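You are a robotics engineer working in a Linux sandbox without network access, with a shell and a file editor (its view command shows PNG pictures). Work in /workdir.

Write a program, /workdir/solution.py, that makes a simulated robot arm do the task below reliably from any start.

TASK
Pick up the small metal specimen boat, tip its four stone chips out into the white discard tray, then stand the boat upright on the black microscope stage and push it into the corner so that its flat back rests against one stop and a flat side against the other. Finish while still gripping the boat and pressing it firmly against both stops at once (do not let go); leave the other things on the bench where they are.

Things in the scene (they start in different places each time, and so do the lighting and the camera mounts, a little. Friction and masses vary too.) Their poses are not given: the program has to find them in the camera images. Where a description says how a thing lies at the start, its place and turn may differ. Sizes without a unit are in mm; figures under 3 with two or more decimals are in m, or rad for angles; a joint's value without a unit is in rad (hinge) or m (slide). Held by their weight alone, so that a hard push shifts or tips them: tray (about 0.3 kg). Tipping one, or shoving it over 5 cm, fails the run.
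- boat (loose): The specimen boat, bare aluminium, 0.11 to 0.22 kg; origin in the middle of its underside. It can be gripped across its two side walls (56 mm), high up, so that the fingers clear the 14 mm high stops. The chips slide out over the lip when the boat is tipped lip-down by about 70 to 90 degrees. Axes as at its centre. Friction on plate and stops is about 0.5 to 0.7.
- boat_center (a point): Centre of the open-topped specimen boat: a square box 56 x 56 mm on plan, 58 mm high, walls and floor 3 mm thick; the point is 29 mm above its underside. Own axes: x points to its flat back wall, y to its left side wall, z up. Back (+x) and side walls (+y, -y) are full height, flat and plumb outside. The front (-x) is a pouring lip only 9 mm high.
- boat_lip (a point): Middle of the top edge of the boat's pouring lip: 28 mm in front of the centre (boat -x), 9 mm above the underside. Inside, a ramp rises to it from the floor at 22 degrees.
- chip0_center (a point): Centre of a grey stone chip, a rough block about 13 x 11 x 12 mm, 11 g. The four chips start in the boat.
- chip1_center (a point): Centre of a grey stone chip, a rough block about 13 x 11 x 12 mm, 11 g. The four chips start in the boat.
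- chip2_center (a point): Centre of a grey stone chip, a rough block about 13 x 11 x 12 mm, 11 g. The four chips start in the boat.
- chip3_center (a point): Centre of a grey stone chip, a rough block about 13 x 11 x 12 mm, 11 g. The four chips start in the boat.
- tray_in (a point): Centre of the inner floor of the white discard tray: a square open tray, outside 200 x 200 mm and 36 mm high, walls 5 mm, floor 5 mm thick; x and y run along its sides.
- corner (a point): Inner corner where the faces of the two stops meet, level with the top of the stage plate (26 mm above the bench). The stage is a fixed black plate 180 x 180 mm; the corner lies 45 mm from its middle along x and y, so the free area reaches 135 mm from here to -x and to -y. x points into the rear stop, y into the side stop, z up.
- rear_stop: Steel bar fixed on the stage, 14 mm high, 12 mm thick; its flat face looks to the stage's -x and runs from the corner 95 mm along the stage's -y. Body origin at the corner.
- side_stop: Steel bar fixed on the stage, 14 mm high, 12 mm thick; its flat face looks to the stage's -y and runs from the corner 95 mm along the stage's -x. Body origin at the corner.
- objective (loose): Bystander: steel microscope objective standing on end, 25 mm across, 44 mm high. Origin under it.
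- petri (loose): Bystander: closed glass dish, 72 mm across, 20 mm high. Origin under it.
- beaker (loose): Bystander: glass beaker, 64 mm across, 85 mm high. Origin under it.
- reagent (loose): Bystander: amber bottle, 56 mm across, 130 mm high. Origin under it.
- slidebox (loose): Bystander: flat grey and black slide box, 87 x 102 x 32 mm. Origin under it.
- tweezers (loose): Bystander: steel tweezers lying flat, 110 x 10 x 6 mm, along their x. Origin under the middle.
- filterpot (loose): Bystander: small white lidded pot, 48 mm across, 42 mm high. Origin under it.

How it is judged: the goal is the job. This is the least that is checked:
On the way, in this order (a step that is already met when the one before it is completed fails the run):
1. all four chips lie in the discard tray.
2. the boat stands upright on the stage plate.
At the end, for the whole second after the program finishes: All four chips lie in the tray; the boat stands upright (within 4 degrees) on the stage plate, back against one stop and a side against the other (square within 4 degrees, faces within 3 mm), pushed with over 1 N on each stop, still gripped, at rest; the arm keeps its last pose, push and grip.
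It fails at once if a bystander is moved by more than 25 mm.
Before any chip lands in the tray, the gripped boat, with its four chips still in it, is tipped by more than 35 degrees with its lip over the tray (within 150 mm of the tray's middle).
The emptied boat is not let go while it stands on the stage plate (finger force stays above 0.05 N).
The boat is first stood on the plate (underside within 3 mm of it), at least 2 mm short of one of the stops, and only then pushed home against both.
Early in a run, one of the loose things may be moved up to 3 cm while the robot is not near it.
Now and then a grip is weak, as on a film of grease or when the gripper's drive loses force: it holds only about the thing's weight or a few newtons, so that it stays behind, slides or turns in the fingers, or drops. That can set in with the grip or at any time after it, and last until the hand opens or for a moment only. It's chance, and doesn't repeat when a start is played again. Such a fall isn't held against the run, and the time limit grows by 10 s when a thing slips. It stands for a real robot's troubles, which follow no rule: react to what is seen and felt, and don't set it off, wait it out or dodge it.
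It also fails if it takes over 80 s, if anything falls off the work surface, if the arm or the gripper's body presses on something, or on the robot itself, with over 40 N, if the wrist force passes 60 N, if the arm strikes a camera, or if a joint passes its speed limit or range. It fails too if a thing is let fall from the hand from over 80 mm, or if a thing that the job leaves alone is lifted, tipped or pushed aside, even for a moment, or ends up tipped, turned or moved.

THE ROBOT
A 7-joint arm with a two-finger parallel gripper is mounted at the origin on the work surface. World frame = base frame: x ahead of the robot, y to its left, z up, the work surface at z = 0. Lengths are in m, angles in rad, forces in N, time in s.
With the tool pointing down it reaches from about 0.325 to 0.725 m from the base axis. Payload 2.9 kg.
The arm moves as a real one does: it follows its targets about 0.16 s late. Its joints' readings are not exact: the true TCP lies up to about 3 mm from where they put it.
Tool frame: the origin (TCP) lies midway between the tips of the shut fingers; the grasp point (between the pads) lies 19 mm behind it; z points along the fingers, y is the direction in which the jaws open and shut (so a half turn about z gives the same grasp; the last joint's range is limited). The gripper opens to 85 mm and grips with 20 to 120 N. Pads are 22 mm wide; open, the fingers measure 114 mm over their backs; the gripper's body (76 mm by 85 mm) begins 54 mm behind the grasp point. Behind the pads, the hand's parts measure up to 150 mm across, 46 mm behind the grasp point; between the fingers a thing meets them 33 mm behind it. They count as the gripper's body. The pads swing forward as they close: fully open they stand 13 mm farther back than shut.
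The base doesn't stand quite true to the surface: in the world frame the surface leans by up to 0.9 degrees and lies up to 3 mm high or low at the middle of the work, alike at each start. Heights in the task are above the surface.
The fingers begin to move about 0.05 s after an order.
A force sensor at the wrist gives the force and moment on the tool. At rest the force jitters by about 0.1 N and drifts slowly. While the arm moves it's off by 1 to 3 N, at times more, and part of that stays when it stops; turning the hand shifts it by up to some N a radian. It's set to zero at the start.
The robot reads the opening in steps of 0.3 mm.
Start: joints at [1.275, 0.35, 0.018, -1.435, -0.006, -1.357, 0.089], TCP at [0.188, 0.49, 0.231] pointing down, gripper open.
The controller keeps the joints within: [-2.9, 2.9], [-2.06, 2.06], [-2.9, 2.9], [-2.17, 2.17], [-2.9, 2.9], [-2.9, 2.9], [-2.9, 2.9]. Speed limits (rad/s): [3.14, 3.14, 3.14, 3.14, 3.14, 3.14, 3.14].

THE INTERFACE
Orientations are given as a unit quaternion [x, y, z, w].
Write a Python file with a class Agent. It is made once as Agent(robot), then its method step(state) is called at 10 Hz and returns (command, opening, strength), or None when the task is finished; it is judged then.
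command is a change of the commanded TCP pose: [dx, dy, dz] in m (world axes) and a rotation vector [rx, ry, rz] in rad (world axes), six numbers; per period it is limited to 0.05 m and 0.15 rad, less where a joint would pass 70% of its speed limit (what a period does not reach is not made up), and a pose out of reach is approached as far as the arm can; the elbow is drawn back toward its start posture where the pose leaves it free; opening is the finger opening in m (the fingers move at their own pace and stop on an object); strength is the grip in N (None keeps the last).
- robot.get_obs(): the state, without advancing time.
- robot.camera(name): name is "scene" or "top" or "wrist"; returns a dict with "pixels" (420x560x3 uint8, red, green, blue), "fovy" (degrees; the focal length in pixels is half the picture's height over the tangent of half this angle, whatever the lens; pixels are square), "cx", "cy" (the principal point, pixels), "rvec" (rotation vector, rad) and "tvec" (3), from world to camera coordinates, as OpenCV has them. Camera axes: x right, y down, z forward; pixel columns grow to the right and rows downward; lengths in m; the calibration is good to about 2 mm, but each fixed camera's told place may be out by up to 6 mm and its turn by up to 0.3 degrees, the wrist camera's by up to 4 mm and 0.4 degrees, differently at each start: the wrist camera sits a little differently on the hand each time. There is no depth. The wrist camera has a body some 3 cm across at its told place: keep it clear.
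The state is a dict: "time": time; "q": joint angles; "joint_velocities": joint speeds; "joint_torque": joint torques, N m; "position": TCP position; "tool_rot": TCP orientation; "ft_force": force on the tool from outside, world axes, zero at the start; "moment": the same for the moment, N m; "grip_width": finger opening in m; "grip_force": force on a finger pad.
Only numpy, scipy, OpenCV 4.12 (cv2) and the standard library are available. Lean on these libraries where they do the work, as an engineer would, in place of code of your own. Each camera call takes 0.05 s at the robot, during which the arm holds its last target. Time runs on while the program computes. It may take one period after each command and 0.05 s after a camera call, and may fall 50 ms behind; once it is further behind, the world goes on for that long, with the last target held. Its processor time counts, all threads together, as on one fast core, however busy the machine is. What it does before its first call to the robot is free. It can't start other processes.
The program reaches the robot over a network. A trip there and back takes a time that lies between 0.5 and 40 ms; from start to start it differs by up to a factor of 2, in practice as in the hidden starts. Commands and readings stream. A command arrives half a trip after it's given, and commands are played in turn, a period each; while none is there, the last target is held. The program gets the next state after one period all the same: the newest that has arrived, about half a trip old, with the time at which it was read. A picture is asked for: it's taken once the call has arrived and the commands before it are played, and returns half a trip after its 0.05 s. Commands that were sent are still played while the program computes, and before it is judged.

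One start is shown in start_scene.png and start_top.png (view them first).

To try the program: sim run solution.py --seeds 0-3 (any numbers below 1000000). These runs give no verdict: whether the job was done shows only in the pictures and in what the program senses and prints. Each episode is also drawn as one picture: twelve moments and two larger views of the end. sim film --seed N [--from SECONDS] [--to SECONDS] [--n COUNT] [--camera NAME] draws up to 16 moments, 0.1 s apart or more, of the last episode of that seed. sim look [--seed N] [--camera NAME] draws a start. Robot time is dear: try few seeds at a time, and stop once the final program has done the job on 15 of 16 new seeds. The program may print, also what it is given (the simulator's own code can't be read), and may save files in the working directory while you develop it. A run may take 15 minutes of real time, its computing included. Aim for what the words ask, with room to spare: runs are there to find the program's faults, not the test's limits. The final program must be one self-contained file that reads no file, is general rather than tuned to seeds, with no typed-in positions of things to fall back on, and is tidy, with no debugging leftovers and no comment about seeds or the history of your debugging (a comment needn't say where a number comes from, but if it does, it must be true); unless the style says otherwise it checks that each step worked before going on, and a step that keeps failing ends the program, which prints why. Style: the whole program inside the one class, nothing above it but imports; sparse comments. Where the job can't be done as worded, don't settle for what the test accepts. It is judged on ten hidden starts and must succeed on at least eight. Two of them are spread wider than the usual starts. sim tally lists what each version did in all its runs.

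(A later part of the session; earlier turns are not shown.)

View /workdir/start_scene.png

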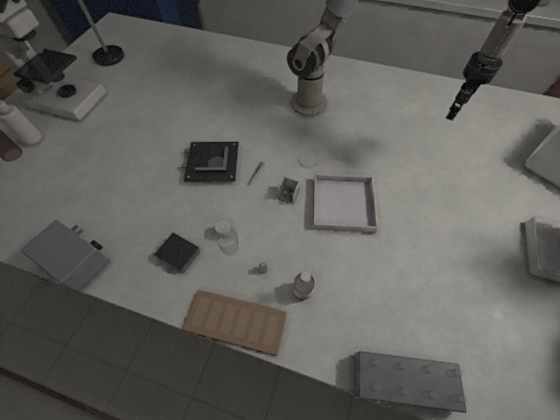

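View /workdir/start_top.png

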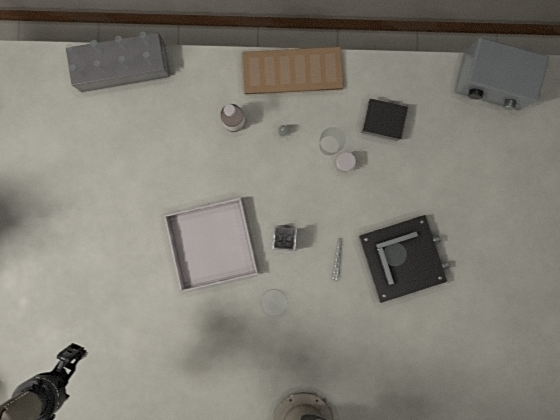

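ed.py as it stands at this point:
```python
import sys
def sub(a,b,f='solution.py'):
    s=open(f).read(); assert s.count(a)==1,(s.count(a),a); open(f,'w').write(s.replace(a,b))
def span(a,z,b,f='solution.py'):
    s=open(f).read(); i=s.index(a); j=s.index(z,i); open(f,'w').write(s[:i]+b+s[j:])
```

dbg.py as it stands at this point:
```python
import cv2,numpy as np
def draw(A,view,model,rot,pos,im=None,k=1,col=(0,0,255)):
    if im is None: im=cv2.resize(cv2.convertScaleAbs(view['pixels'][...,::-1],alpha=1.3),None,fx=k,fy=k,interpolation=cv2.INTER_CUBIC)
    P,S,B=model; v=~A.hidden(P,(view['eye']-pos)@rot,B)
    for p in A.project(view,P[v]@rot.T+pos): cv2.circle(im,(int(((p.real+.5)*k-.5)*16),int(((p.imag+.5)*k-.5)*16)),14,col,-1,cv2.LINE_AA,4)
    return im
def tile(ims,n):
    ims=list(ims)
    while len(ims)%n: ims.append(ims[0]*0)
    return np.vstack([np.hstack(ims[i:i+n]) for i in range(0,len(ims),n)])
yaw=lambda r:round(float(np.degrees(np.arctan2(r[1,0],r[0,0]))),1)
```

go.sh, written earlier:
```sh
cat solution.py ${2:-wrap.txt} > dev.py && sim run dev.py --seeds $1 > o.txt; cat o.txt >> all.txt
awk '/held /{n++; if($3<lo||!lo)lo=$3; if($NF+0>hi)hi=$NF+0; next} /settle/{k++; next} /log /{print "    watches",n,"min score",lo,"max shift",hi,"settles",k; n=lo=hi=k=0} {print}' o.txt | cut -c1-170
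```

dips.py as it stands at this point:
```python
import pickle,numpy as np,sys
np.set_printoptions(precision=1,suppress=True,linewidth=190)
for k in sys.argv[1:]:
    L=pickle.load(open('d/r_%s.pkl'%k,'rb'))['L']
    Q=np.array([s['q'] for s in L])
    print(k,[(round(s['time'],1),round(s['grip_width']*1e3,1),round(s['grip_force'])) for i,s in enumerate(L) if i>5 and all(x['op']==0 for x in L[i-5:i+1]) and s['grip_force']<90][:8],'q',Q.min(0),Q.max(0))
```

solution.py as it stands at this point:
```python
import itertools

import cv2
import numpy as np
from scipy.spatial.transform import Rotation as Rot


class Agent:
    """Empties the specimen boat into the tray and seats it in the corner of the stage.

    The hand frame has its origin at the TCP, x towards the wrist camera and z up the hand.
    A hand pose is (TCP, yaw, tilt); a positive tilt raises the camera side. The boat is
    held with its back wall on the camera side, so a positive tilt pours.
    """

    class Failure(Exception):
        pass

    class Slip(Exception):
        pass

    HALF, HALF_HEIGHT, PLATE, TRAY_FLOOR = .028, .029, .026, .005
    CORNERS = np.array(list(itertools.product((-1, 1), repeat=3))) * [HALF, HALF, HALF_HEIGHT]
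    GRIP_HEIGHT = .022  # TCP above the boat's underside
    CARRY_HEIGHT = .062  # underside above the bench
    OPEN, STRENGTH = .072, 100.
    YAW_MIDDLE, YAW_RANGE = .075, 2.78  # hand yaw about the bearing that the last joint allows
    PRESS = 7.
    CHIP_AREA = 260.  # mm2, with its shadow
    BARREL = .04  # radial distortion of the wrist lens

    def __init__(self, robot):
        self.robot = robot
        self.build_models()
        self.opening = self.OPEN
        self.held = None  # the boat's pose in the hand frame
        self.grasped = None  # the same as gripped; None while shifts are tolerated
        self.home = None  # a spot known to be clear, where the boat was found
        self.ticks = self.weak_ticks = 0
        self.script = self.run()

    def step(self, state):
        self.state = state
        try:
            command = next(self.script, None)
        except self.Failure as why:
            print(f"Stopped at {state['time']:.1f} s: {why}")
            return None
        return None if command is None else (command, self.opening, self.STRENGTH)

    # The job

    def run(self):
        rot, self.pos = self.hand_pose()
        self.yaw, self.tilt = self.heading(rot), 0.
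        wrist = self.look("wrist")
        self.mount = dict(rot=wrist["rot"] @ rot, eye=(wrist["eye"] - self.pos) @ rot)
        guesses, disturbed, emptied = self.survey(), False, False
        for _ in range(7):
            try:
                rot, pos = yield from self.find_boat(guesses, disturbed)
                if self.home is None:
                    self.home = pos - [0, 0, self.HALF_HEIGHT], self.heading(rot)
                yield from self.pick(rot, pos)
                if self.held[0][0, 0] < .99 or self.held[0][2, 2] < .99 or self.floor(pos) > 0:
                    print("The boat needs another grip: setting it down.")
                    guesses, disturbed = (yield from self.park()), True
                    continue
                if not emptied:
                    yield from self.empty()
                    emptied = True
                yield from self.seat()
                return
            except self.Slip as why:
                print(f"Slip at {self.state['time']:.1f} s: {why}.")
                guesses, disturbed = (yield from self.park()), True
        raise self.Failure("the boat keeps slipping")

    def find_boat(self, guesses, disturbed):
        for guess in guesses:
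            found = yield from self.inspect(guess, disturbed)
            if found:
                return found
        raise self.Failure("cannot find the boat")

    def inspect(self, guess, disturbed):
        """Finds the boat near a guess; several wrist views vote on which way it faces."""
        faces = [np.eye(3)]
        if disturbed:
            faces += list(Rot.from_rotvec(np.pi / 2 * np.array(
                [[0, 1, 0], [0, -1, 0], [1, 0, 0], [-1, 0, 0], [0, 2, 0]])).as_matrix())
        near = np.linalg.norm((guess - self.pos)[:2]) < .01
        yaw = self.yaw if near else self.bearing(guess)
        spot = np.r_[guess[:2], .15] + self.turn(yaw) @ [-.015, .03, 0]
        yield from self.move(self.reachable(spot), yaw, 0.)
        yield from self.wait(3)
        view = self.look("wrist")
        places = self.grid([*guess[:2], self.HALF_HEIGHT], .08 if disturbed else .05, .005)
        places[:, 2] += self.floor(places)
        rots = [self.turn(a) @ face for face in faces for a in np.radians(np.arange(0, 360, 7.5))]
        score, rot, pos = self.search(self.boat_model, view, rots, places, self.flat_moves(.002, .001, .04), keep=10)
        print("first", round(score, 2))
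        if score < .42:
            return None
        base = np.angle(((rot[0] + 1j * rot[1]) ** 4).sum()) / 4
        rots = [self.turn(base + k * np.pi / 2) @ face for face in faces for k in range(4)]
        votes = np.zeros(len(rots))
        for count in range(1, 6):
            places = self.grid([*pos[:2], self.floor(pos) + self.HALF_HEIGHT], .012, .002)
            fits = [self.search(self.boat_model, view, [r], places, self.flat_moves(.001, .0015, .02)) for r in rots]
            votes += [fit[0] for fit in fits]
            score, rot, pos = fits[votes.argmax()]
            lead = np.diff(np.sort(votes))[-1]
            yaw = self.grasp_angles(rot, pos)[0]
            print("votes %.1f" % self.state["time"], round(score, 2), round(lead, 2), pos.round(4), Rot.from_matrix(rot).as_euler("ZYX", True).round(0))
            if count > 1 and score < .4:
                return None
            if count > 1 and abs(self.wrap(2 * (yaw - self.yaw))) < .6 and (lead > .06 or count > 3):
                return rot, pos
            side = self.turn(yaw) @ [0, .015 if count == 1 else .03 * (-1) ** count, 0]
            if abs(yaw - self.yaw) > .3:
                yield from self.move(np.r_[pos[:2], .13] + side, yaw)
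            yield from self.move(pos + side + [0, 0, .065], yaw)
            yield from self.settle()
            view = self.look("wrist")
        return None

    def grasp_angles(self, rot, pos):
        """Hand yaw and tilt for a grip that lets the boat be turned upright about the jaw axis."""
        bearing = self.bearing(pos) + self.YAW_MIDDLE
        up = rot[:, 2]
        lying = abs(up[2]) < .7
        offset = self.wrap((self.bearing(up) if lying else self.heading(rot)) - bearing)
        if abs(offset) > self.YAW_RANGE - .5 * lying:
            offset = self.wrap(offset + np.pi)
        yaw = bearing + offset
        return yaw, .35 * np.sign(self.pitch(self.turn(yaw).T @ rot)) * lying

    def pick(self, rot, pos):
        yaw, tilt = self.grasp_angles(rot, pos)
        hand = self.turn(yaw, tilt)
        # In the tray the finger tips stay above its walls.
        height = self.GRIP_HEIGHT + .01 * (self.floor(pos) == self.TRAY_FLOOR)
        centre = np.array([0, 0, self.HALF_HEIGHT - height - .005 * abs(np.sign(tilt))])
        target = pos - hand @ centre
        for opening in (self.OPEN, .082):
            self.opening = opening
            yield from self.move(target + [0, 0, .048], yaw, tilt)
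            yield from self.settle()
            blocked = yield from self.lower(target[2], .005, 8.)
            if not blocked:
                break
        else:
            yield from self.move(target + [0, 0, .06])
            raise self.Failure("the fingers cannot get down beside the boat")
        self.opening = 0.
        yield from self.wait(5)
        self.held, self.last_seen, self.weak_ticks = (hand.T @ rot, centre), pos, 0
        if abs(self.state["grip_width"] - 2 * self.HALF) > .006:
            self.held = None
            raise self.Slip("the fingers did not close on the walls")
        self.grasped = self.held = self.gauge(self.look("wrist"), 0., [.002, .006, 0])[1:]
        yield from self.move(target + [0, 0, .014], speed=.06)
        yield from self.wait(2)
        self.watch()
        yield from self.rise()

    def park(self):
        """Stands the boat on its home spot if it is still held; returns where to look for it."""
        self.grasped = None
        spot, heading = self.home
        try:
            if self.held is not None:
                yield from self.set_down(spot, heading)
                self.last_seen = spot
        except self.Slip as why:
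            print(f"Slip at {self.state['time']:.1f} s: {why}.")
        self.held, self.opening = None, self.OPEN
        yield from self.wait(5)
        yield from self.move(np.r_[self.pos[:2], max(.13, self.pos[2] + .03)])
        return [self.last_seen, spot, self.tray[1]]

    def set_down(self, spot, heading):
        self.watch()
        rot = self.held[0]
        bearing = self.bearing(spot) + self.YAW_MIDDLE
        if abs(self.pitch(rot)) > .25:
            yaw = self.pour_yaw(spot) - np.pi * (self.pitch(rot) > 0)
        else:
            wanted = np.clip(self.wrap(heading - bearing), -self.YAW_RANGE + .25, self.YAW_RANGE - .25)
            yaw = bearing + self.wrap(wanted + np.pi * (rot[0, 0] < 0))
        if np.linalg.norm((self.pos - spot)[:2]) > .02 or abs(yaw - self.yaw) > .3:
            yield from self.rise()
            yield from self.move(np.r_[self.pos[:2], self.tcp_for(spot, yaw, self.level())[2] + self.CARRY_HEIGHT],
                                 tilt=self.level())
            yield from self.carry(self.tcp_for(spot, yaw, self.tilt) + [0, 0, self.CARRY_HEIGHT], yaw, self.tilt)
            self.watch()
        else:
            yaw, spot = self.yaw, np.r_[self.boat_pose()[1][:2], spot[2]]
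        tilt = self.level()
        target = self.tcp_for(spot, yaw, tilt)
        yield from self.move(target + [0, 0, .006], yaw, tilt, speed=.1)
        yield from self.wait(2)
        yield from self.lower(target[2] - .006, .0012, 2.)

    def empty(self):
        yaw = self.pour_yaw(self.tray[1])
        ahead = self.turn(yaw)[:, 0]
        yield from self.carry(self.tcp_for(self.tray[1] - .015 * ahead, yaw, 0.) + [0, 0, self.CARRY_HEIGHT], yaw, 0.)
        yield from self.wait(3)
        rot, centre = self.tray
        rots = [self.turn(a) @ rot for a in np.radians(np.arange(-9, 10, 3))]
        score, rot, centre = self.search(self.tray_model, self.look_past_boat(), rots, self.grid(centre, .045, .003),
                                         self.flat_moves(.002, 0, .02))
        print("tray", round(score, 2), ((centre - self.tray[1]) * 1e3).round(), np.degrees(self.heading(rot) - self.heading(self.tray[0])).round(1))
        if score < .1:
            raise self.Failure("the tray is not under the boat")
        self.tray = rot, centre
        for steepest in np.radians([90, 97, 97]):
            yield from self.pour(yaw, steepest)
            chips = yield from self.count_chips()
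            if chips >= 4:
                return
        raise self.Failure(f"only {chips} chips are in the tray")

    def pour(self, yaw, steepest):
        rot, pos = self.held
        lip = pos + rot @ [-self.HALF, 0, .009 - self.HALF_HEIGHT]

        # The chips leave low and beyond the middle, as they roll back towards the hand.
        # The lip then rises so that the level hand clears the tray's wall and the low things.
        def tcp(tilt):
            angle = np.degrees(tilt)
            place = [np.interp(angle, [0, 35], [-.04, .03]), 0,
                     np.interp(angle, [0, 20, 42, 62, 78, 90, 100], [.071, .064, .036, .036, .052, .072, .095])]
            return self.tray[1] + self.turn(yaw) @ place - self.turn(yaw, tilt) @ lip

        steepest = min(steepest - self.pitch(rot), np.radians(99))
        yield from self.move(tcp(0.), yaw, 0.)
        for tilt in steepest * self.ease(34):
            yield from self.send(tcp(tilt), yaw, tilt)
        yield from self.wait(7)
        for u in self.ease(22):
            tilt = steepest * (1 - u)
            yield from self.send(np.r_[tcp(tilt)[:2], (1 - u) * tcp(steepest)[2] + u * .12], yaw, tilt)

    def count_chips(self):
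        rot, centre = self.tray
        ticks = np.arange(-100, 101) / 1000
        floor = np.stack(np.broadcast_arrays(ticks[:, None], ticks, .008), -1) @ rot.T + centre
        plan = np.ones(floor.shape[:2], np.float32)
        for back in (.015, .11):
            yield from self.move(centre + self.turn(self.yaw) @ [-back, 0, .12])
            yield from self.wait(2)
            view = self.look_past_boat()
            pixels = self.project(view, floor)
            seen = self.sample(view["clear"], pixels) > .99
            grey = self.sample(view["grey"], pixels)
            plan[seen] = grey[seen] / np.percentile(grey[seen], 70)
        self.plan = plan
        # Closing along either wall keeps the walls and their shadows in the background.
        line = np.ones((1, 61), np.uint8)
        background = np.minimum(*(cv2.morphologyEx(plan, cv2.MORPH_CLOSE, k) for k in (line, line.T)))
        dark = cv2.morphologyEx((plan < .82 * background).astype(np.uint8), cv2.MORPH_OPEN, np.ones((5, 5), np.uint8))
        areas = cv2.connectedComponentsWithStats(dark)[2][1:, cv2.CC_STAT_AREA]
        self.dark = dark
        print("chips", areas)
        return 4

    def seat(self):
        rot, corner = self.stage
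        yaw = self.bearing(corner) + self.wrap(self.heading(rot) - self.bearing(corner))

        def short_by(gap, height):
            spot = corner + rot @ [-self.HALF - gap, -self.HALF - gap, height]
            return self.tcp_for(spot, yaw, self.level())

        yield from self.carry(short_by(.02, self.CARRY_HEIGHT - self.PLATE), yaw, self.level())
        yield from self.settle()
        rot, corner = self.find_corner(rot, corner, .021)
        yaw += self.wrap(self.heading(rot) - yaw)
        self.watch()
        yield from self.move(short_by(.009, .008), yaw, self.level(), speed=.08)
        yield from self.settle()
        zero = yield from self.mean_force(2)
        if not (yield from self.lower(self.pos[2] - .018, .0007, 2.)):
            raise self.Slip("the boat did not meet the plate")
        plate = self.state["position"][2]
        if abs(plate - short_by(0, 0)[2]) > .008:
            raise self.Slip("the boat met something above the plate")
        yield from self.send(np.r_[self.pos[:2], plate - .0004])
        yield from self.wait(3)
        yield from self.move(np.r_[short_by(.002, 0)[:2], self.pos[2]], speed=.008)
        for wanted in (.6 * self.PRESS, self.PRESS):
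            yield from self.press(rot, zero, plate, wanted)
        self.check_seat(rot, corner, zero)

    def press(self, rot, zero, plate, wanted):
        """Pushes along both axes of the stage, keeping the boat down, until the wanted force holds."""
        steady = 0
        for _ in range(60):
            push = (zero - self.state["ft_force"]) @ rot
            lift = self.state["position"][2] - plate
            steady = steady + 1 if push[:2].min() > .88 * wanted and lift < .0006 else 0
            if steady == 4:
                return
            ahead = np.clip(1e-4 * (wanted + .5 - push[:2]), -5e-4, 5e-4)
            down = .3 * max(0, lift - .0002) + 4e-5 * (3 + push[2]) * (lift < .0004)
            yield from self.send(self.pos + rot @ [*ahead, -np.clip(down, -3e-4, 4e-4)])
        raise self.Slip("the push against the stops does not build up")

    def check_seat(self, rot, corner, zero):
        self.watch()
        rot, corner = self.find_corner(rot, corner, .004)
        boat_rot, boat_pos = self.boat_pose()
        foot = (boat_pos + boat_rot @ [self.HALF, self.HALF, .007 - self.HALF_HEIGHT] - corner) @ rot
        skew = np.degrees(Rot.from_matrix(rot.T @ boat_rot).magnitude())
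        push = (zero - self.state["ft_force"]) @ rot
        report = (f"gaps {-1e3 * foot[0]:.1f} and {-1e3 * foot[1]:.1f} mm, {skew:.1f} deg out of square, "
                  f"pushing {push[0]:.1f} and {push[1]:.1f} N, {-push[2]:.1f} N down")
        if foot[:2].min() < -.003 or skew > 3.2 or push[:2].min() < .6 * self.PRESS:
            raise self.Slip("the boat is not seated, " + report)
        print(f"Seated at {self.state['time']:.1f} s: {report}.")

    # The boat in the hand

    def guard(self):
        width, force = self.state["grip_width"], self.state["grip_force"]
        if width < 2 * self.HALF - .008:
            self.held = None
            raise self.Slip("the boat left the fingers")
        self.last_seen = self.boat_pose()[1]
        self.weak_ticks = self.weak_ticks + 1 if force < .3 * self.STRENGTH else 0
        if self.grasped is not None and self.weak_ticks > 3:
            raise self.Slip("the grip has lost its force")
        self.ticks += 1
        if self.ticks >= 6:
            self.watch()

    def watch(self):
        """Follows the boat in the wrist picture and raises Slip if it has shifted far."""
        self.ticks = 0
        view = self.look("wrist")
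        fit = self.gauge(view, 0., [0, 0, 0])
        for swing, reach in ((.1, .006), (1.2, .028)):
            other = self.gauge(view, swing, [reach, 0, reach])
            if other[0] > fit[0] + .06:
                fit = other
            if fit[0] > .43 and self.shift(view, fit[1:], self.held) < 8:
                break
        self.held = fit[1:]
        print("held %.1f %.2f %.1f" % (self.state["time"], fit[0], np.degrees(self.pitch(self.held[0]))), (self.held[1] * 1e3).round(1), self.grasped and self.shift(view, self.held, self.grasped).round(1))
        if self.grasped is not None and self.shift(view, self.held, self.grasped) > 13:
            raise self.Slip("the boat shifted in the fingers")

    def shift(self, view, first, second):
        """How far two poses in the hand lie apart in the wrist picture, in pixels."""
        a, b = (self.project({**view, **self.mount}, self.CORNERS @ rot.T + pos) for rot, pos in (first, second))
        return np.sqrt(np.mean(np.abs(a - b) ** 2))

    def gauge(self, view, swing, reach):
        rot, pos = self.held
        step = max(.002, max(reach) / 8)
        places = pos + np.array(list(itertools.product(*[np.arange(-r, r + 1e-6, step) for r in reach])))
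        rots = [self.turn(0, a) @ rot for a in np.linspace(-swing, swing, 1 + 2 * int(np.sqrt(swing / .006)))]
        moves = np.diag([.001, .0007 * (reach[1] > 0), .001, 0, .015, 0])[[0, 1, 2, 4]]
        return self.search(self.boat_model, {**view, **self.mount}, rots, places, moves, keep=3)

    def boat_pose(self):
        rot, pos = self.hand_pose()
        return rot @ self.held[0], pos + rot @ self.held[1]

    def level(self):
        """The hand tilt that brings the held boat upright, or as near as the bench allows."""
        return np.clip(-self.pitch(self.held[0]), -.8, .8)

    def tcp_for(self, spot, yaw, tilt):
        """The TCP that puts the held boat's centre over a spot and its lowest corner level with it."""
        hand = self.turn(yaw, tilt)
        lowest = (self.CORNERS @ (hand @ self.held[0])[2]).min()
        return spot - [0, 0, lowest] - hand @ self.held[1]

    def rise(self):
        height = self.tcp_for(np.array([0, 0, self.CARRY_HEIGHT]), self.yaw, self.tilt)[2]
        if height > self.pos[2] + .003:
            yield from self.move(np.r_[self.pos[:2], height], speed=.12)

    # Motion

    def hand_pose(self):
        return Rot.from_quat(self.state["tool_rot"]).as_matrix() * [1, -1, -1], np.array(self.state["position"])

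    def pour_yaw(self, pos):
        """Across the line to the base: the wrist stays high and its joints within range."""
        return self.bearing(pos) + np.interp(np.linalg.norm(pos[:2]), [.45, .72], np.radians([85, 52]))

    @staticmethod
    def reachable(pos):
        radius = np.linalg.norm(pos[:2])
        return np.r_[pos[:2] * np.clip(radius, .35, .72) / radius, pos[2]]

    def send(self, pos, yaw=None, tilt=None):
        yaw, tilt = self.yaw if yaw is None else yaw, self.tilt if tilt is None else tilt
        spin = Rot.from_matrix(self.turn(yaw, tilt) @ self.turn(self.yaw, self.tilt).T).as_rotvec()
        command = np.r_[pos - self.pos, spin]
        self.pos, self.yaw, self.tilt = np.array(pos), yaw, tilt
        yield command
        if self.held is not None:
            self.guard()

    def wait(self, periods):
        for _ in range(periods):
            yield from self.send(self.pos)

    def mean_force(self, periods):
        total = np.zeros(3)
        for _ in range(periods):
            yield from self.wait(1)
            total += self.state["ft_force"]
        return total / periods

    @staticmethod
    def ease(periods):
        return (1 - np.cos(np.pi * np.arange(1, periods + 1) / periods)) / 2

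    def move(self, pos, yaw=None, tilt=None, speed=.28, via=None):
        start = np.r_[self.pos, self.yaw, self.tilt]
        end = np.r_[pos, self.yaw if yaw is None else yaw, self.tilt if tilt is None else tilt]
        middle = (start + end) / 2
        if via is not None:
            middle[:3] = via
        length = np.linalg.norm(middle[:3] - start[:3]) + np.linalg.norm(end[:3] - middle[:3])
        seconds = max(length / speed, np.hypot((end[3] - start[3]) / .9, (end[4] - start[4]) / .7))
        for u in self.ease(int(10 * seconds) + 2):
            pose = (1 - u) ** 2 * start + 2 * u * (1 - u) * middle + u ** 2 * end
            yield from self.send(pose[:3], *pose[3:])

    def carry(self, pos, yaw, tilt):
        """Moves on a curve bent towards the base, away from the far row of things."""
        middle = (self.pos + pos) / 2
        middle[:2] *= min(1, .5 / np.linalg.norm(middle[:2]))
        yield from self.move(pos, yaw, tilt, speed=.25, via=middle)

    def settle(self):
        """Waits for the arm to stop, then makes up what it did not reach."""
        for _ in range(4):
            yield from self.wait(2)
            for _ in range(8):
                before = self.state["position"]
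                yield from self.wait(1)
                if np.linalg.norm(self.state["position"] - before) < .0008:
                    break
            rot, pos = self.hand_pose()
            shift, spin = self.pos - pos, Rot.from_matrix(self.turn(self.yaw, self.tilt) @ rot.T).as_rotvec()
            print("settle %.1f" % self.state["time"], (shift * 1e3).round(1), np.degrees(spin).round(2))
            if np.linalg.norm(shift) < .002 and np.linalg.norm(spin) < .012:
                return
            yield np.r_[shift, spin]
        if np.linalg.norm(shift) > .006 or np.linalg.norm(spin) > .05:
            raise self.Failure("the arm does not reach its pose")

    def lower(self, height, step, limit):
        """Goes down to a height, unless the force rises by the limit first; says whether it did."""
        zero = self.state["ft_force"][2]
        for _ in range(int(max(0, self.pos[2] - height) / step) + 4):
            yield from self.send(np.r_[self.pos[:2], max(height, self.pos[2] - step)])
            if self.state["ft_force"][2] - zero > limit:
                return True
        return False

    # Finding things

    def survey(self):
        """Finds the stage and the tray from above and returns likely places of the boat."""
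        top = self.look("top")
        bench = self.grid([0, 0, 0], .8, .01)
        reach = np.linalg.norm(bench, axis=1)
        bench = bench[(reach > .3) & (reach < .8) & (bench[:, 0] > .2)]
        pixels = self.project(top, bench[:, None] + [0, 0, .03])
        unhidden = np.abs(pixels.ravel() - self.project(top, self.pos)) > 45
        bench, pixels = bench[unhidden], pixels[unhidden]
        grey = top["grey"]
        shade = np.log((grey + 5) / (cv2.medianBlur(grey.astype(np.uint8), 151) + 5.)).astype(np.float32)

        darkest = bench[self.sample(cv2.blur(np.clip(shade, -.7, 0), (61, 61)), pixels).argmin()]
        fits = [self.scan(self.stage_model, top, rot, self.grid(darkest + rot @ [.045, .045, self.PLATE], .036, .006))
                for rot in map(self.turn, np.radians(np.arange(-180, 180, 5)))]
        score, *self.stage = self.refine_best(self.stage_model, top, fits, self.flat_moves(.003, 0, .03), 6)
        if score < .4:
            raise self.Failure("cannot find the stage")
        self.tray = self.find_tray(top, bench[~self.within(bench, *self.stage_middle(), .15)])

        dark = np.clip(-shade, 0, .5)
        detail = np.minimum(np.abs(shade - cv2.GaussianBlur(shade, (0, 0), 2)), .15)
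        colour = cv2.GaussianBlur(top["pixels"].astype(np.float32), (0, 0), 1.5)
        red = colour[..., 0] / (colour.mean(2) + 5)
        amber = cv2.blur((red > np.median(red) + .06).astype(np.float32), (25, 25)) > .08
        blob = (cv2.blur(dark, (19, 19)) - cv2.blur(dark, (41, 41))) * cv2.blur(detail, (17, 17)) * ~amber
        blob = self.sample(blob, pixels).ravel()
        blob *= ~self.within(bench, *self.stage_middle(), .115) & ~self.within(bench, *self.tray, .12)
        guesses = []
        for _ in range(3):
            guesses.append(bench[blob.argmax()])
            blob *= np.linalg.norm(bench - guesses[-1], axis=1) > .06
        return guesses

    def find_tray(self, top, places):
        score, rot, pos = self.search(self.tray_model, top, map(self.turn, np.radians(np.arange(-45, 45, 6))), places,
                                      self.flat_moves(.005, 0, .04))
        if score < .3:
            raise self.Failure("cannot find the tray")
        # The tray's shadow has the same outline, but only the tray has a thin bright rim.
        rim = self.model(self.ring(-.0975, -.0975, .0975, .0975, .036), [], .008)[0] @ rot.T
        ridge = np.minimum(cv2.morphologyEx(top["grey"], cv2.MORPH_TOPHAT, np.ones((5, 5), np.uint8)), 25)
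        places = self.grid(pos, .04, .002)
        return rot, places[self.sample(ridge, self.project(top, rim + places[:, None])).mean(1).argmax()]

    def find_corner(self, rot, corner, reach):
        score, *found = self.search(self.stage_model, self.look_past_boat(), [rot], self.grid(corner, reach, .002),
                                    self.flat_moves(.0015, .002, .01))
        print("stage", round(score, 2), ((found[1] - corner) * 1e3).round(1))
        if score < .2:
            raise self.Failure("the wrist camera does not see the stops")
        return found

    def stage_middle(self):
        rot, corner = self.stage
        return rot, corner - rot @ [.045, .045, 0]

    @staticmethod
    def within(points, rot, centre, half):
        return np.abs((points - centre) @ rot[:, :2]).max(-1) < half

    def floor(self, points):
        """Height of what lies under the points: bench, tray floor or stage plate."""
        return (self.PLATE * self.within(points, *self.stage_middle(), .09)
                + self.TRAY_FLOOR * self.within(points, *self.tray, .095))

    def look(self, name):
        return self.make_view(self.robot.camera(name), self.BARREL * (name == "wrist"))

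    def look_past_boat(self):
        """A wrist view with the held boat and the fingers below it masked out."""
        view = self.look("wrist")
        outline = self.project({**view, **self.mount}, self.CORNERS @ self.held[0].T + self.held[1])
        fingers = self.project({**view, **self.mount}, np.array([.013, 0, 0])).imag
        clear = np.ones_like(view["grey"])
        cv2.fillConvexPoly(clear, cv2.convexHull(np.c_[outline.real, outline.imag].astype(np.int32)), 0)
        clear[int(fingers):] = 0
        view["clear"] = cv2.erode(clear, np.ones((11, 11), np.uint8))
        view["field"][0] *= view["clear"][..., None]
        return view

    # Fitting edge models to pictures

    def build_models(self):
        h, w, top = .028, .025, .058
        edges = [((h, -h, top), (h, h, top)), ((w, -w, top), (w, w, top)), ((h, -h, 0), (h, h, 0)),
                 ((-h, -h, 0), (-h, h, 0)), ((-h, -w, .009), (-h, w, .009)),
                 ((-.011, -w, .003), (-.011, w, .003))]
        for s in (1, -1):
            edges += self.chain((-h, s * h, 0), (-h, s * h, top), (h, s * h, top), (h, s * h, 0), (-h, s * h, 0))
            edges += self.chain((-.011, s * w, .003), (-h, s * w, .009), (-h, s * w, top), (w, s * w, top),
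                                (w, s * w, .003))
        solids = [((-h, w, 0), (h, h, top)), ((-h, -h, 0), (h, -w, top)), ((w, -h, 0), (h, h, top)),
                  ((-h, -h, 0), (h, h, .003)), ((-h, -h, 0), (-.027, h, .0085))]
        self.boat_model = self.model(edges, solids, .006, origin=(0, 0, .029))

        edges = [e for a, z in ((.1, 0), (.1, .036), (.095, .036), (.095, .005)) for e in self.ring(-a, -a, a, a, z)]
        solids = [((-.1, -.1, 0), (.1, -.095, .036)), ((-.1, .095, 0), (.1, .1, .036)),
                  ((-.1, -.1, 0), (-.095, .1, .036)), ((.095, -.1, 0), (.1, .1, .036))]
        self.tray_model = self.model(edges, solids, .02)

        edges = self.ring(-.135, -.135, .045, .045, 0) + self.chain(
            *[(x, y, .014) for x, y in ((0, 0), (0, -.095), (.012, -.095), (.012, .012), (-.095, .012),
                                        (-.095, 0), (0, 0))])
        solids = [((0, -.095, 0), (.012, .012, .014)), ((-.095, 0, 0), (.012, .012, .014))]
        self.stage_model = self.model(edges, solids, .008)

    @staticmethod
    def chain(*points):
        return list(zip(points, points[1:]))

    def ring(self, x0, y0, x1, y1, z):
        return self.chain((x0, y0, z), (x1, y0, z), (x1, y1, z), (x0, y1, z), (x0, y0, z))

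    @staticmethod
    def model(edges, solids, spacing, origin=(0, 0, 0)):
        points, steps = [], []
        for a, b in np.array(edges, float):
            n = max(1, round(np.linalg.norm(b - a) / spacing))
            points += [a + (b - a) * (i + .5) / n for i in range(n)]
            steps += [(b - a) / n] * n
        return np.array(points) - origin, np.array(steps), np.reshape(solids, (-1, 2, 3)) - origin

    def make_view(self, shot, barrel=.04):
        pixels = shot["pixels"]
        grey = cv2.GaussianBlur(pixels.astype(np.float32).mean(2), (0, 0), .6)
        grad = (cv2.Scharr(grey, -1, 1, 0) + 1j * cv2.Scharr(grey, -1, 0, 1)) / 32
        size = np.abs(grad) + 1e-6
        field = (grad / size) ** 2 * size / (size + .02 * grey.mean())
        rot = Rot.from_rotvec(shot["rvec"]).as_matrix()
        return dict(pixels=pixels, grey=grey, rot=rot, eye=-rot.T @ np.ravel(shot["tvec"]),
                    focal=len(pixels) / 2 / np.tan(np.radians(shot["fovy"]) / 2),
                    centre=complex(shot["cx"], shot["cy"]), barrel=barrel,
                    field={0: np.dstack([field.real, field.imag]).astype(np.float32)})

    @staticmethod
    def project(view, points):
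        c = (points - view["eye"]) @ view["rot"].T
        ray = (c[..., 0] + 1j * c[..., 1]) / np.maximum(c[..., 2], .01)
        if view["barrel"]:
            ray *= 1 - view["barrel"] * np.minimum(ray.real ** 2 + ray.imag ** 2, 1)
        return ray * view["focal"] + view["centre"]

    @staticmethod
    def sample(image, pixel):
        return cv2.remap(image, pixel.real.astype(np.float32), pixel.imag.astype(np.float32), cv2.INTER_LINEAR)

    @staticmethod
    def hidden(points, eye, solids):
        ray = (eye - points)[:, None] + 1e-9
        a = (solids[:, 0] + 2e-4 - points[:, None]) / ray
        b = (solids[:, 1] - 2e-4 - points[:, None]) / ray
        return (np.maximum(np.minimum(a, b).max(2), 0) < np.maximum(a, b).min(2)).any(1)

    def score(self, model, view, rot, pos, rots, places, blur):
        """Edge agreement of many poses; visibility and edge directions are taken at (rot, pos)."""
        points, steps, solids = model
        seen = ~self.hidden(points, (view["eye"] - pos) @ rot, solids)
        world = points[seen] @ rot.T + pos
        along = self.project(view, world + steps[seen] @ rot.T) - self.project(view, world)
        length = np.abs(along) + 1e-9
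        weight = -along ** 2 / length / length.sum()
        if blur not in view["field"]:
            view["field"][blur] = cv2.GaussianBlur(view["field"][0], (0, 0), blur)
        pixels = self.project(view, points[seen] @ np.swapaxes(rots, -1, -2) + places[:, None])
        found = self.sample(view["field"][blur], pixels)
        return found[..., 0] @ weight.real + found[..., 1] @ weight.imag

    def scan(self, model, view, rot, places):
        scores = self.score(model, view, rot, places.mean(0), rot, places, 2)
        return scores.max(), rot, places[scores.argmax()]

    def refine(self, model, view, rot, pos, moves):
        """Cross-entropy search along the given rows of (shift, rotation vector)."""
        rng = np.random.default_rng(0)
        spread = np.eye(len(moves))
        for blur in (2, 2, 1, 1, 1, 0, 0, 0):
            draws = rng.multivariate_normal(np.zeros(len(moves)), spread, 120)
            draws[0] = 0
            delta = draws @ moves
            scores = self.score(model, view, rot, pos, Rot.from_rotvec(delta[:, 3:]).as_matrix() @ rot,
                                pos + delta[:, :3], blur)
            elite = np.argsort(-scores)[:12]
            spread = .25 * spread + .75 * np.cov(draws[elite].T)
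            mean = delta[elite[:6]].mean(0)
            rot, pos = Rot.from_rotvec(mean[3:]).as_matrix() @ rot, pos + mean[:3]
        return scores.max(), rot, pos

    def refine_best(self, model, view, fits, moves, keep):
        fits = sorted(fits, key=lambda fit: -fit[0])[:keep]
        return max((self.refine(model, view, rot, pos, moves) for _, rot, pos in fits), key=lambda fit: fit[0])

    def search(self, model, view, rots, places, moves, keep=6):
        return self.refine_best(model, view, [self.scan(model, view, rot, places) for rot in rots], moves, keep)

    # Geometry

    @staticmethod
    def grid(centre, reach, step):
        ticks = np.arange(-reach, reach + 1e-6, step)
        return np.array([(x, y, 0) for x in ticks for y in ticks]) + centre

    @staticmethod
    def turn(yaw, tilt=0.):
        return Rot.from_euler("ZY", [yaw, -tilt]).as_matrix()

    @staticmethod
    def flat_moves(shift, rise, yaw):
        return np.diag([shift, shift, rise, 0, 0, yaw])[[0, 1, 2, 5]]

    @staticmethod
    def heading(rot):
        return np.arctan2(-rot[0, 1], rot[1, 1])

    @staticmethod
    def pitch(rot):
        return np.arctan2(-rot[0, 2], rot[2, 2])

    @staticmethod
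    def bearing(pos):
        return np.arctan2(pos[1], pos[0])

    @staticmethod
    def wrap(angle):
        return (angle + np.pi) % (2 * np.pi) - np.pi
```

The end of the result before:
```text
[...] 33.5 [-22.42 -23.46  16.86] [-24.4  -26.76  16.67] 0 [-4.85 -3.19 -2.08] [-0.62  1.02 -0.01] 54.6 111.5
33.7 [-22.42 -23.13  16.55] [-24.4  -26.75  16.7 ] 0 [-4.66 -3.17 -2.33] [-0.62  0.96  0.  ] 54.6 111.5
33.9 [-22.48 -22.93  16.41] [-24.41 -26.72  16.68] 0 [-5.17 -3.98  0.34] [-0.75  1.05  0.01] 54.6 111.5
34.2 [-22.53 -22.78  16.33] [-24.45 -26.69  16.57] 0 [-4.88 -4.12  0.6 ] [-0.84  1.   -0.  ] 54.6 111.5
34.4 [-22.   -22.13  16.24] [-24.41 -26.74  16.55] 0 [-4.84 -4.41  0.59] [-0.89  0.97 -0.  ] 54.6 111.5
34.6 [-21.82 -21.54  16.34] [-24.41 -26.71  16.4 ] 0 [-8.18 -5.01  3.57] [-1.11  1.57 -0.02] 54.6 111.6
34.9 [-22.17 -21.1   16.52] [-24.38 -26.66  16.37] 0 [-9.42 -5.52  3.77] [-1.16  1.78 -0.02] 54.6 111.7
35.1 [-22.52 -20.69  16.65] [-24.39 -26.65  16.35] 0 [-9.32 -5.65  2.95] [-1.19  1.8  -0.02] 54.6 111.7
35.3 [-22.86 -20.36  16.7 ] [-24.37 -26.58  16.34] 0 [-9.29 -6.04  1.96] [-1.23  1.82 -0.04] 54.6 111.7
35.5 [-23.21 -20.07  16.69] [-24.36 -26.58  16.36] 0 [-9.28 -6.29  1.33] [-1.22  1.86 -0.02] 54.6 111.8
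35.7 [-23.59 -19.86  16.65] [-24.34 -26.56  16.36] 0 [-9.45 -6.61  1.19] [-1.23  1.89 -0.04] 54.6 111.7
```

```bash
cd /workdir; python3 - <<'E'
from ed import *
# score: do not favour poses that show few edges
sub('''        weight = -along ** 2 / length / length.sum()
''','''        # A pose that shows few edges must not win merely because they are easy to match.
        usual = .55 * np.linalg.norm(steps, axis=1).sum() * view["focal"] / np.linalg.norm(view["eye"] - pos)
        weight = -along ** 2 / length / np.sqrt(length.sum() * usual)
''')
span('    def watch(self):','    def boat_pose','''    def watch(self):
        """Follows the boat in the wrist picture and raises Slip if it has shifted far."""
        self.ticks = 0
        view = self.look_in_hand()
        fit = self.gauge(view, 0., [0, 0, 0])
        other = self.gauge(view, .1, [.006, 0, .006])
        if other[0] > fit[0] + .05:
            fit = other
        if fit[0] < .8 * self.fit_score or self.shift(view, fit[1:], self.held) > 8:
            other = self.gauge(view, 1.2, [.028, 0, .024], np.array([0, self.held[1][1], 0]))
            print("wide %.2f %.2f" % (fit[0], other[0]))
            if other[0] > fit[0] + .07:
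                fit = other
        self.held = fit[1:]
        self.fit_score += .2 * (fit[0] - self.fit_score)
        print("held %.1f %.2f %.1f" % (self.state["time"], fit[0], np.degrees(self.pitch(self.held[0]))), (self.held[1] * 1e3).round(1), self.grasped and self.shift(view, self.held, self.grasped).round(1))
        if self.grasped is not None and self.shift(view, self.held, self.grasped) > self.SHIFT_LIMIT:
            raise self.Slip("the boat shifted in the fingers")

    def shift(self, view, first, second):
        """How far two poses in the hand lie apart in the wrist picture, in pixels."""
        a, b = (self.project(view, self.CORNERS @ rot.T + pos) for rot, pos in (first, second))
        return np.sqrt(np.mean(np.abs(a - b) ** 2))

    def gauge(self, view, swing, reach, centre=None):
        """Fits the boat in the hand, within a swing about the jaw axis and a reach along each axis."""
        rot, pos = self.held
        step = max(.002, max(reach) / 8)
        places = np.array(list(itertools.product(*[np.arange(-r, r + 1e-6, step) for r in reach])))
        rots = [self.turn(0, a) @ rot for a in np.linspace(-swing, swing, 1 + 2 * int(np.sqrt(swing / .006)))]
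        moves = np.diag([.001, .0007 * (reach[1] > 0), .001, 0, .015, 0])[[0, 1, 2, 4]]
        return self.search(self.boat_model, view, rots, places + (pos if centre is None else centre), moves,
                           keep=3 + int(4 * swing))

''')
sub('''        self.grasped = self.held = self.gauge(self.look("wrist"), 0., [.002, .006, 0])[1:]
''','''        self.fit_score, *self.held = self.gauge(self.look_in_hand(), 0., [.002, .006, 0])
        self.grasped = self.held
''')
sub('''    def look_past_boat(self):''','''    def look_in_hand(self):
        """A wrist view in the hand frame, with the gripper's body masked out."""
        view = {**self.look("wrist"), **self.mount}
        view["field"][0][int(self.project(view, np.array([-.03, 0, 0])).imag):] = 0
        return view

    def look_past_boat(self):''')
sub('    PRESS = 7.\n','    PRESS = 7.\n    SHIFT_LIMIT = 16.  # pixels; a smaller shift in the fingers is allowed for instead of regripping\n')
sub('    CHIP_AREA = 260.  # mm2, with its shadow\n','')

span('    def park(self):','    def empty','''    def park(self):
        """Stands the boat on its home spot if it is still held.

        Returns where to look for it and whether it may have toppled.
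        """
        self.grasped = None
        spot, heading = self.home
        toppled = True
        try:
            if self.held is not None:
                yield from self.set_down(spot, heading)
                toppled = self.boat_pose()[0][2, 2] < .95
        except self.Slip as why:
            print(f"Slip at {self.state['time']:.1f} s: {why}.")
        self.held, self.opening = None, self.OPEN
        yield from self.wait(5)
        yield from self.move(np.r_[self.pos[:2], max(.12, self.pos[2] + .02)])
        return [self.last_seen, spot, self.tray[1]], toppled

    def set_down(self, spot, heading):
        self.watch()
        rot = self.held[0]
        if abs(self.pitch(rot)) > .25:
            yaw = self.pour_yaw(spot) - np.pi * (self.pitch(rot) > 0)
        else:
            bearing = self.bearing(spot) + self.YAW_MIDDLE
            wanted = np.clip(self.wrap(heading - bearing), -self.YAW_RANGE + .2, self.YAW_RANGE - .2)
            yaw = bearing + self.wrap(wanted + np.pi * (rot[0, 0] < 0))
        if np.linalg.norm((self.boat_pose()[1] - spot)[:2]) > .02 or abs(yaw - self.yaw) > .3:
            # The hand leans only once it has its final yaw; leaning outwards would overstretch the arm.
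            yield from self.rise()
            lean = np.clip(self.level(), 0, max(0, self.tilt))
            if abs(lean - self.tilt) > .1:
                yield from self.move(self.pos + [0, 0, .01], tilt=lean)
            lean = lean * (abs(self.pitch(rot)) > .25)
            yield from self.carry(self.tcp_for(spot, yaw, lean) + [0, 0, self.CARRY_HEIGHT], yaw, lean)
            self.watch()
            yield from self.move(self.tcp_for(spot, yaw, self.level()) + [0, 0, .05], yaw, self.level())
        else:
            yaw, spot = self.yaw, np.r_[self.boat_pose()[1][:2], spot[2]]
        target = self.tcp_for(spot, yaw, self.level())
        yield from self.move(np.r_[target[:2], min(self.pos[2], target[2] + .006)], yaw, self.level(), speed=.1)
        yield from self.wait(2)
        yield from self.lower(target[2] - .006, .0012, 2.)

''')
sub('guesses, disturbed, emptied = self.survey(), False, False','guesses, toppled, emptied = self.survey(), False, False')
sub('self.find_boat(guesses, disturbed)\n','self.find_boat(guesses, toppled)\n')
s=open('solution.py').read().replace('guesses, disturbed = (yield from self.park()), True','guesses, toppled = yield from self.park()').replace('disturbed','toppled');open('solution.py','w').write(s)
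sub('''        near = np.linalg.norm((guess - self.pos)[:2]) < .01
        yaw = self.yaw if near else self.bearing(guess)
        spot = np.r_[guess[:2], .15] + self.turn(yaw) @ [-.015, .03, 0]
''','''        yaw = self.yaw if np.linalg.norm((guess - self.pos)[:2]) < .1 else self.bearing(guess)
        spot = np.r_[guess[:2], .15] + self.turn(yaw) @ [-.005, .05, 0]
''')
sub('''            side = self.turn(yaw) @ [0, .015 if count == 1 else .03 * (-1) ** count, 0]
''','''            if lead < .04 and count < 3:
                yaw = self.yaw
            side = self.turn(yaw) @ [0, .015 if lead > .06 else .04 * (-1) ** count, 0]
''')
sub('''            yield from self.move(pos + side + [0, 0, .065], yaw)
''','''            yield from self.move(pos + side + [0, 0, .065 if lead > .06 else .1], yaw)
''')
# chips
sub('''        for steepest in np.radians([90, 97, 97]):
            yield from self.pour(yaw, steepest)
            chips = yield from self.count_chips()
            if chips >= 4:
                return
        raise self.Failure(f"only {chips} chips are in the tray")
''','''        if self.poured and (yield from self.count_chips())[0] >= 4:
            return
        for steepest in np.radians([90, 97]):
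            self.poured = True
            yield from self.pour(yaw, steepest)
            chips, doubtful = yield from self.count_chips()
            if chips >= 4:
                return
        if chips + doubtful < 4:
            raise self.Failure(f"only {chips} chips are seen in the tray")
''')
sub('        self.ticks = self.weak_ticks = 0\n','        self.poured = False\n        self.ticks = self.weak_ticks = 0\n')
sub('''    def count_chips(self):
''','''    def count_chips(self):
        """Chips seen in the tray, and dark spots in its corners that may be chips or shadows."""
''')
span('        areas = cv2.connectedComp','    def seat','''        _, _, stats, middles = cv2.connectedComponentsWithStats(dark)
        areas, cornered = stats[1:, cv2.CC_STAT_AREA], np.abs(middles[1:] - 100).min(1) > 68
        spots = areas[(areas > 100) & ~cornered]
        one_chip = np.clip(spots.min(), 230, 340) if len(spots) > 1 else 240  # mm2, with its shadow
        self.dark = dark
        print("chips", spots, areas[cornered], np.maximum(1, np.round(spots / one_chip)))
        return int(np.maximum(1, np.round(spots / one_chip)).sum()), int((cornered & (areas > 100)).sum())

''')
# seating
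sub('short_by(.009, .008)','short_by(.008, .007)')
sub('''        yield from self.send(np.r_[self.pos[:2], plate - .0004])
        yield from self.wait(3)
        yield from self.move(np.r_[short_by(.002, 0)[:2], self.pos[2]], speed=.008)
''','''        yield from self.send(np.r_[self.pos[:2], plate])
        yield from self.wait(3)
''')
span('        steady = 0\n','    def check_seat','''        steady = 0
        for _ in range(80):
            push = (zero - self.state["ft_force"]) @ rot
            lift = self.state["position"][2] - plate
            steady = steady + 1 if push[:2].min() > .88 * wanted and push[2] < -.5 and lift < .0006 else 0
            if steady == 3:
                return
            ahead = np.clip(1.3e-4 * (wanted + .5 - push[:2]), -3e-4 * (push[:2] > wanted + 4), 6e-4)
            down = .3 * max(0, lift - .0002) + 5e-5 * (3 + push[2]) * (lift < .0004 or push[2] > -3)
            yield from self.send(self.pos + rot @ [*ahead, -np.clip(down, -4e-4, 4e-4)])
        raise self.Slip("the push against the stops does not build up")

''')
span('    @staticmethod\n    def ease','    def move','''    @staticmethod
    def ease(periods):
        """Shares of a path after each period, with the speed ramped up and down."""
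        count = np.arange(1, periods + 1)
        pace = np.minimum(np.minimum(count, count[::-1]), 5)
        return np.cumsum(pace) / pace.sum()

''')
sub('speed=.28, via','speed=.36, via')
sub('''np.hypot((end[3] - start[3]) / .9, (end[4] - start[4]) / .7))
        for u in self.ease(int(10 * seconds) + 2):''','''np.hypot((end[3] - start[3]) / 1.25, (end[4] - start[4]) / .9))
        for u in self.ease(int(10 * seconds + min(4, 8 * seconds)) + 1):''')
sub('speed=.25, via=middle','speed=.3, via=middle')
sub('self.ease(34)','self.ease(32)')
sub('np.radians([85, 52])','np.radians([85, 50])')
E
cat > t10.py <<'E'
from solution import *; from dbg import *; import pickle,sys,glob
np.set_printoptions(precision=1,suppress=True,linewidth=190)
A=Agent(None)
for k,t0,t1 in (('521_249',10,36),('491_182',10,36),('566_294',12,25),('566_294',38,62),('630_320',11,35),('504_266',12.5,37)):
    D=pickle.load(open('d/r_%s.pkl'%k,'rb'));A.mount=D['mount']
    P=[p for p in D['P'] if p['held'] is not None and t0<p['t']<t1];true=P[-1]['held'] if t1!=25 else P[0]['held'];o=[]
    for p in P[::3]:
        A.look=lambda n:A.make_view(p['shot']);v=A.look_in_hand();A.held=true
        f=A.gauge(v,0,[0,0,0])
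        A.held=(A.turn(0,.6),true[1]+[.01,0,-.01]);g=A.gauge(v,.1,[.006,0,.006]);w=A.gauge(v,1.2,[.028,0,.024],np.array([0,true[1][1],0]))
        o.append('%.2f/%.2f/%.2f@%d'%(f[0],g[0],w[0],A.shift(v,f[1:],w[1:])))
    print(k,*o)
faces=[np.eye(3)]+list(Rot.from_rotvec(np.pi / 2 * np.array([[0, 1, 0], [0, -1, 0], [1, 0, 0], [-1, 0, 0], [0, 2, 0]])).as_matrix())
for k,ts,pos,y in (('494_292',(15.4,18.2,23.2),[.603,-.101],140),('566_294',(29.8,34.8),[.496,-.021],-102),('630_320',(4,7.3),[.631,.06],-55),('521_249',(3.7,7.4),[.638,-.008],-85)):
    D=pickle.load(open('d/r_%s.pkl'%k,'rb'))
    for t in ts:
        v=A.make_view(min(D['P'],key=lambda p:abs(p['t']-t))['shot'])
        S=np.array([A.search(A.boat_model,v,[A.turn(np.radians(y+90*j))@f],A.grid([*pos,.028],.012,.002),A.flat_moves(.001,.0015,.02))[0] for f in faces for j in range(4)])
        print(k,t,'%.2f lead upright %.2f all %.2f'%(S[0],S[0]-S[1:4].max(),S[0]-S[1:].max()))
E
OMP_NUM_THREADS=1 python3 t10.py
```

```text
521_249 0.51/0.32/0.51@0 0.54/0.31/0.54@0 0.46/0.31/0.46@0 0.48/0.29/0.48@0 0.44/0.35/0.44@0 0.54/0.34/0.53@0 0.46/0.26/0.46@0 0.48/0.32/0.48@0 0.48/0.29/0.48@0 0.52/0.39/0.53@0 0.56/0.49/0.56@0 0.57/0.39/0.57@0 0.57/0.40/0.48@12 0.58/0.38/0.58@0 0.53/0.38/0.53@0
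491_182 0.49/0.36/0.49@0 0.53/0.38/0.53@0 0.47/0.30/0.47@0 0.51/0.39/0.51@0 0.47/0.26/0.47@0 0.45/0.24/0.45@0 0.48/0.33/0.48@0 0.50/0.28/0.50@0 0.54/0.36/0.54@0 0.52/0.38/0.52@0 0.54/0.35/0.54@0 0.54/0.34/0.54@0 0.54/0.38/0.54@0 0.58/0.36/0.58@0 0.54/0.36/0.54@0
566_294 0.47/0.37/0.47@0 0.50/0.39/0.50@0 0.45/0.37/0.45@0 0.43/0.30/0.43@0 0.51/0.30/0.51@0 0.51/0.28/0.51@0 0.50/0.31/0.50@0
566_294 0.46/0.33/0.46@0 0.46/0.28/0.46@0 0.48/0.34/0.49@0 0.47/0.37/0.47@0 0.49/0.35/0.49@0 0.46/0.26/0.46@0 0.49/0.38/0.49@0 0.46/0.30/0.46@0 0.45/0.30/0.45@0 0.53/0.45/0.53@0 0.55/0.48/0.55@0 0.55/0.37/0.55@0 0.55/0.34/0.55@0 0.51/0.32/0.51@0
630_320 0.48/0.29/0.48@0 0.46/0.32/0.46@0 0.48/0.38/0.48@0 0.42/0.33/0.42@0 0.45/0.31/0.45@0 0.51/0.35/0.51@0 0.47/0.35/0.47@0 0.47/0.33/0.47@0 0.51/0.38/0.51@0 0.50/0.44/0.50@0 0.53/0.36/0.53@0 0.53/0.35/0.54@0 0.48/0.33/0.50@5 0.50/0.34/0.52@5
504_266 0.52/0.37/0.52@0 0.51/0.32/0.51@0 0.52/0.29/0.52@0 0.48/0.33/0.48@0 0.52/0.30/0.52@0 0.53/0.29/0.53@0 0.53/0.33/0.53@0 0.55/0.40/0.55@0 0.55/0.43/0.55@0 0.55/0.40/0.49@55 0.55/0.38/0.49@27 0.52/0.33/0.53@0 0.53/0.32/0.50@48 0.54/0.33/0.49@17
494_292 15.4 0.60 lead upright 0.04 all 0.03
494_292 18.2 0.59 lead upright 0.14 all 0.11
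494_292 23.2 0.59 lead upright 0.17 all 0.10
566_294 29.8 0.72 lead upright 0.13 all 0.10
566_294 34.8 0.53 lead upright 0.14 all 0.10
630_320 4 0.67 lead upright 0.10 all 0.08
630_320 7.3 0.60 lead upright 0.20 all 0.12
521_249 3.7 0.57 lead upright 0.04 all 0.02
521_249 7.4 0.56 lead upright 0.18 all 0.07
```

```bash
cd /workdir; python3 - <<'E'
from ed import *
sub('fit[0] < .8 * self.fit_score','fit[0] < .86 * self.fit_score')
sub('other[0] > fit[0] + .07','other[0] > fit[0] + .06')
E
cat > inj.sh <<'E'
# seeds, condition, opening, periods
cat wrap.txt > w2.txt; cat >> w2.txt <<X
Logged = Agent
class Agent(Logged):
    left=None
    def step(s,st):
        c=super().step(st)
        if c is None: return c
        if s.left is None and s.grasped is not None and ($2): s.left=$4; print('INJECT',round(st['time'],1))
        if s.left: s.left-=1; return c[0],$3,c[2]
        return c
X
sh go.sh $1 w2.txt | grep -v -e wide -e drawn
E
sh inj.sh 7 's.tilt>1.3' .064 2; sh inj.sh 8 'np.linalg.norm((s.pos-s.home[0])[:2])>.09' .064 2
```

```text
seed 7: ran (46.74 s, 5.87 s of it while the program computed)
  peaks (forces smoothed over 0.04 s; joint_speed as a share of its limit): {'wrist_N': 19.43, 'joint_speed': 0.35}
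  printed:
    first 0.57
    votes 3.4 0.57 0.12 [ 0.5522 -0.0243  0.0259] [-56.   0.   0.]
    votes 6.3 0.55 0.27 [ 0.5529 -0.0241  0.0259] [-56.   0.   0.]
    tray 0.29 [-12.  -4.   0.] -0.9
    INJECT 17.1
    Slip at 17.3 s: the boat shifted in the fingers.
    Slip at 17.7 s: the boat left the fingers.
    first 0.63
    votes 20.7 0.62 0.04 [0.3892 0.3972 0.0291] [ 24.   0. -90.]
    votes 24.1 0.6 0.02 [0.3899 0.3972 0.0266] [-156.    0.   90.]
    votes 25.5 0.62 0.1 [0.3901 0.3964 0.026 ] [ 24.   0. -90.]
    The boat needs another grip: setting it down.
    first 0.39
    first 0.42
    first 0.37
    Stopped at 44.3 s: cannot find the boat
    watches 28 min score 0.26 max shift 44.4 settles 8
    log 563_301
1 run
seed 8: ran (51.26 s, 2.23 s of it while the program computed)
  peaks (forces smoothed over 0.04 s; joint_speed as a share of its limit): {'wrist_N': 13.96, 'joint_speed': 0.37}
  printed:
    first 0.57
    votes 3.3 0.57 0.07 [ 0.5362 -0.0556  0.0283] [81.  0.  0.]
    votes 6.2 0.63 0.29 [ 0.536  -0.0584  0.0269] [80.  0.  0.]
    Slip at 9.3 s: the grip has lost its force.
    first 0.6
    votes 12.1 0.6 0.15 [ 0.5324 -0.0576  0.0259] [80.  0.  0.]
    votes 13.1 0.6 0.33 [ 0.5319 -0.0565  0.0277] [80.  0.  0.]
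    INJECT 17.9
    Slip at 18.3 s: the boat left the fingers.
    first 0.55
    votes 19.8 0.55 0.07 [0.505  0.009  0.0302] [108.   0.   0.]
    votes 22.6 0.6 0.19 [0.5062 0.0063 0.0279] [109.   0.   0.]
    tray 0.32 [17. -0.  0.] 0.5
    chips [369 666 372] [145  51  80 408] [1. 2. 1.]
    stage 0.77 [1.7 2.4 1.5]
    stage 0.54 [-0.9  0.2 -0. ]
    Seated at 49.8 s: gaps -0.5 and 0.1 mm, 0.3 deg out of square, pushing 10.3 and 6.7 N, 7.7 N down.
    watches 44 min score 0.42 max shift 6.4 settles 9
    log 495_344
1 run
```

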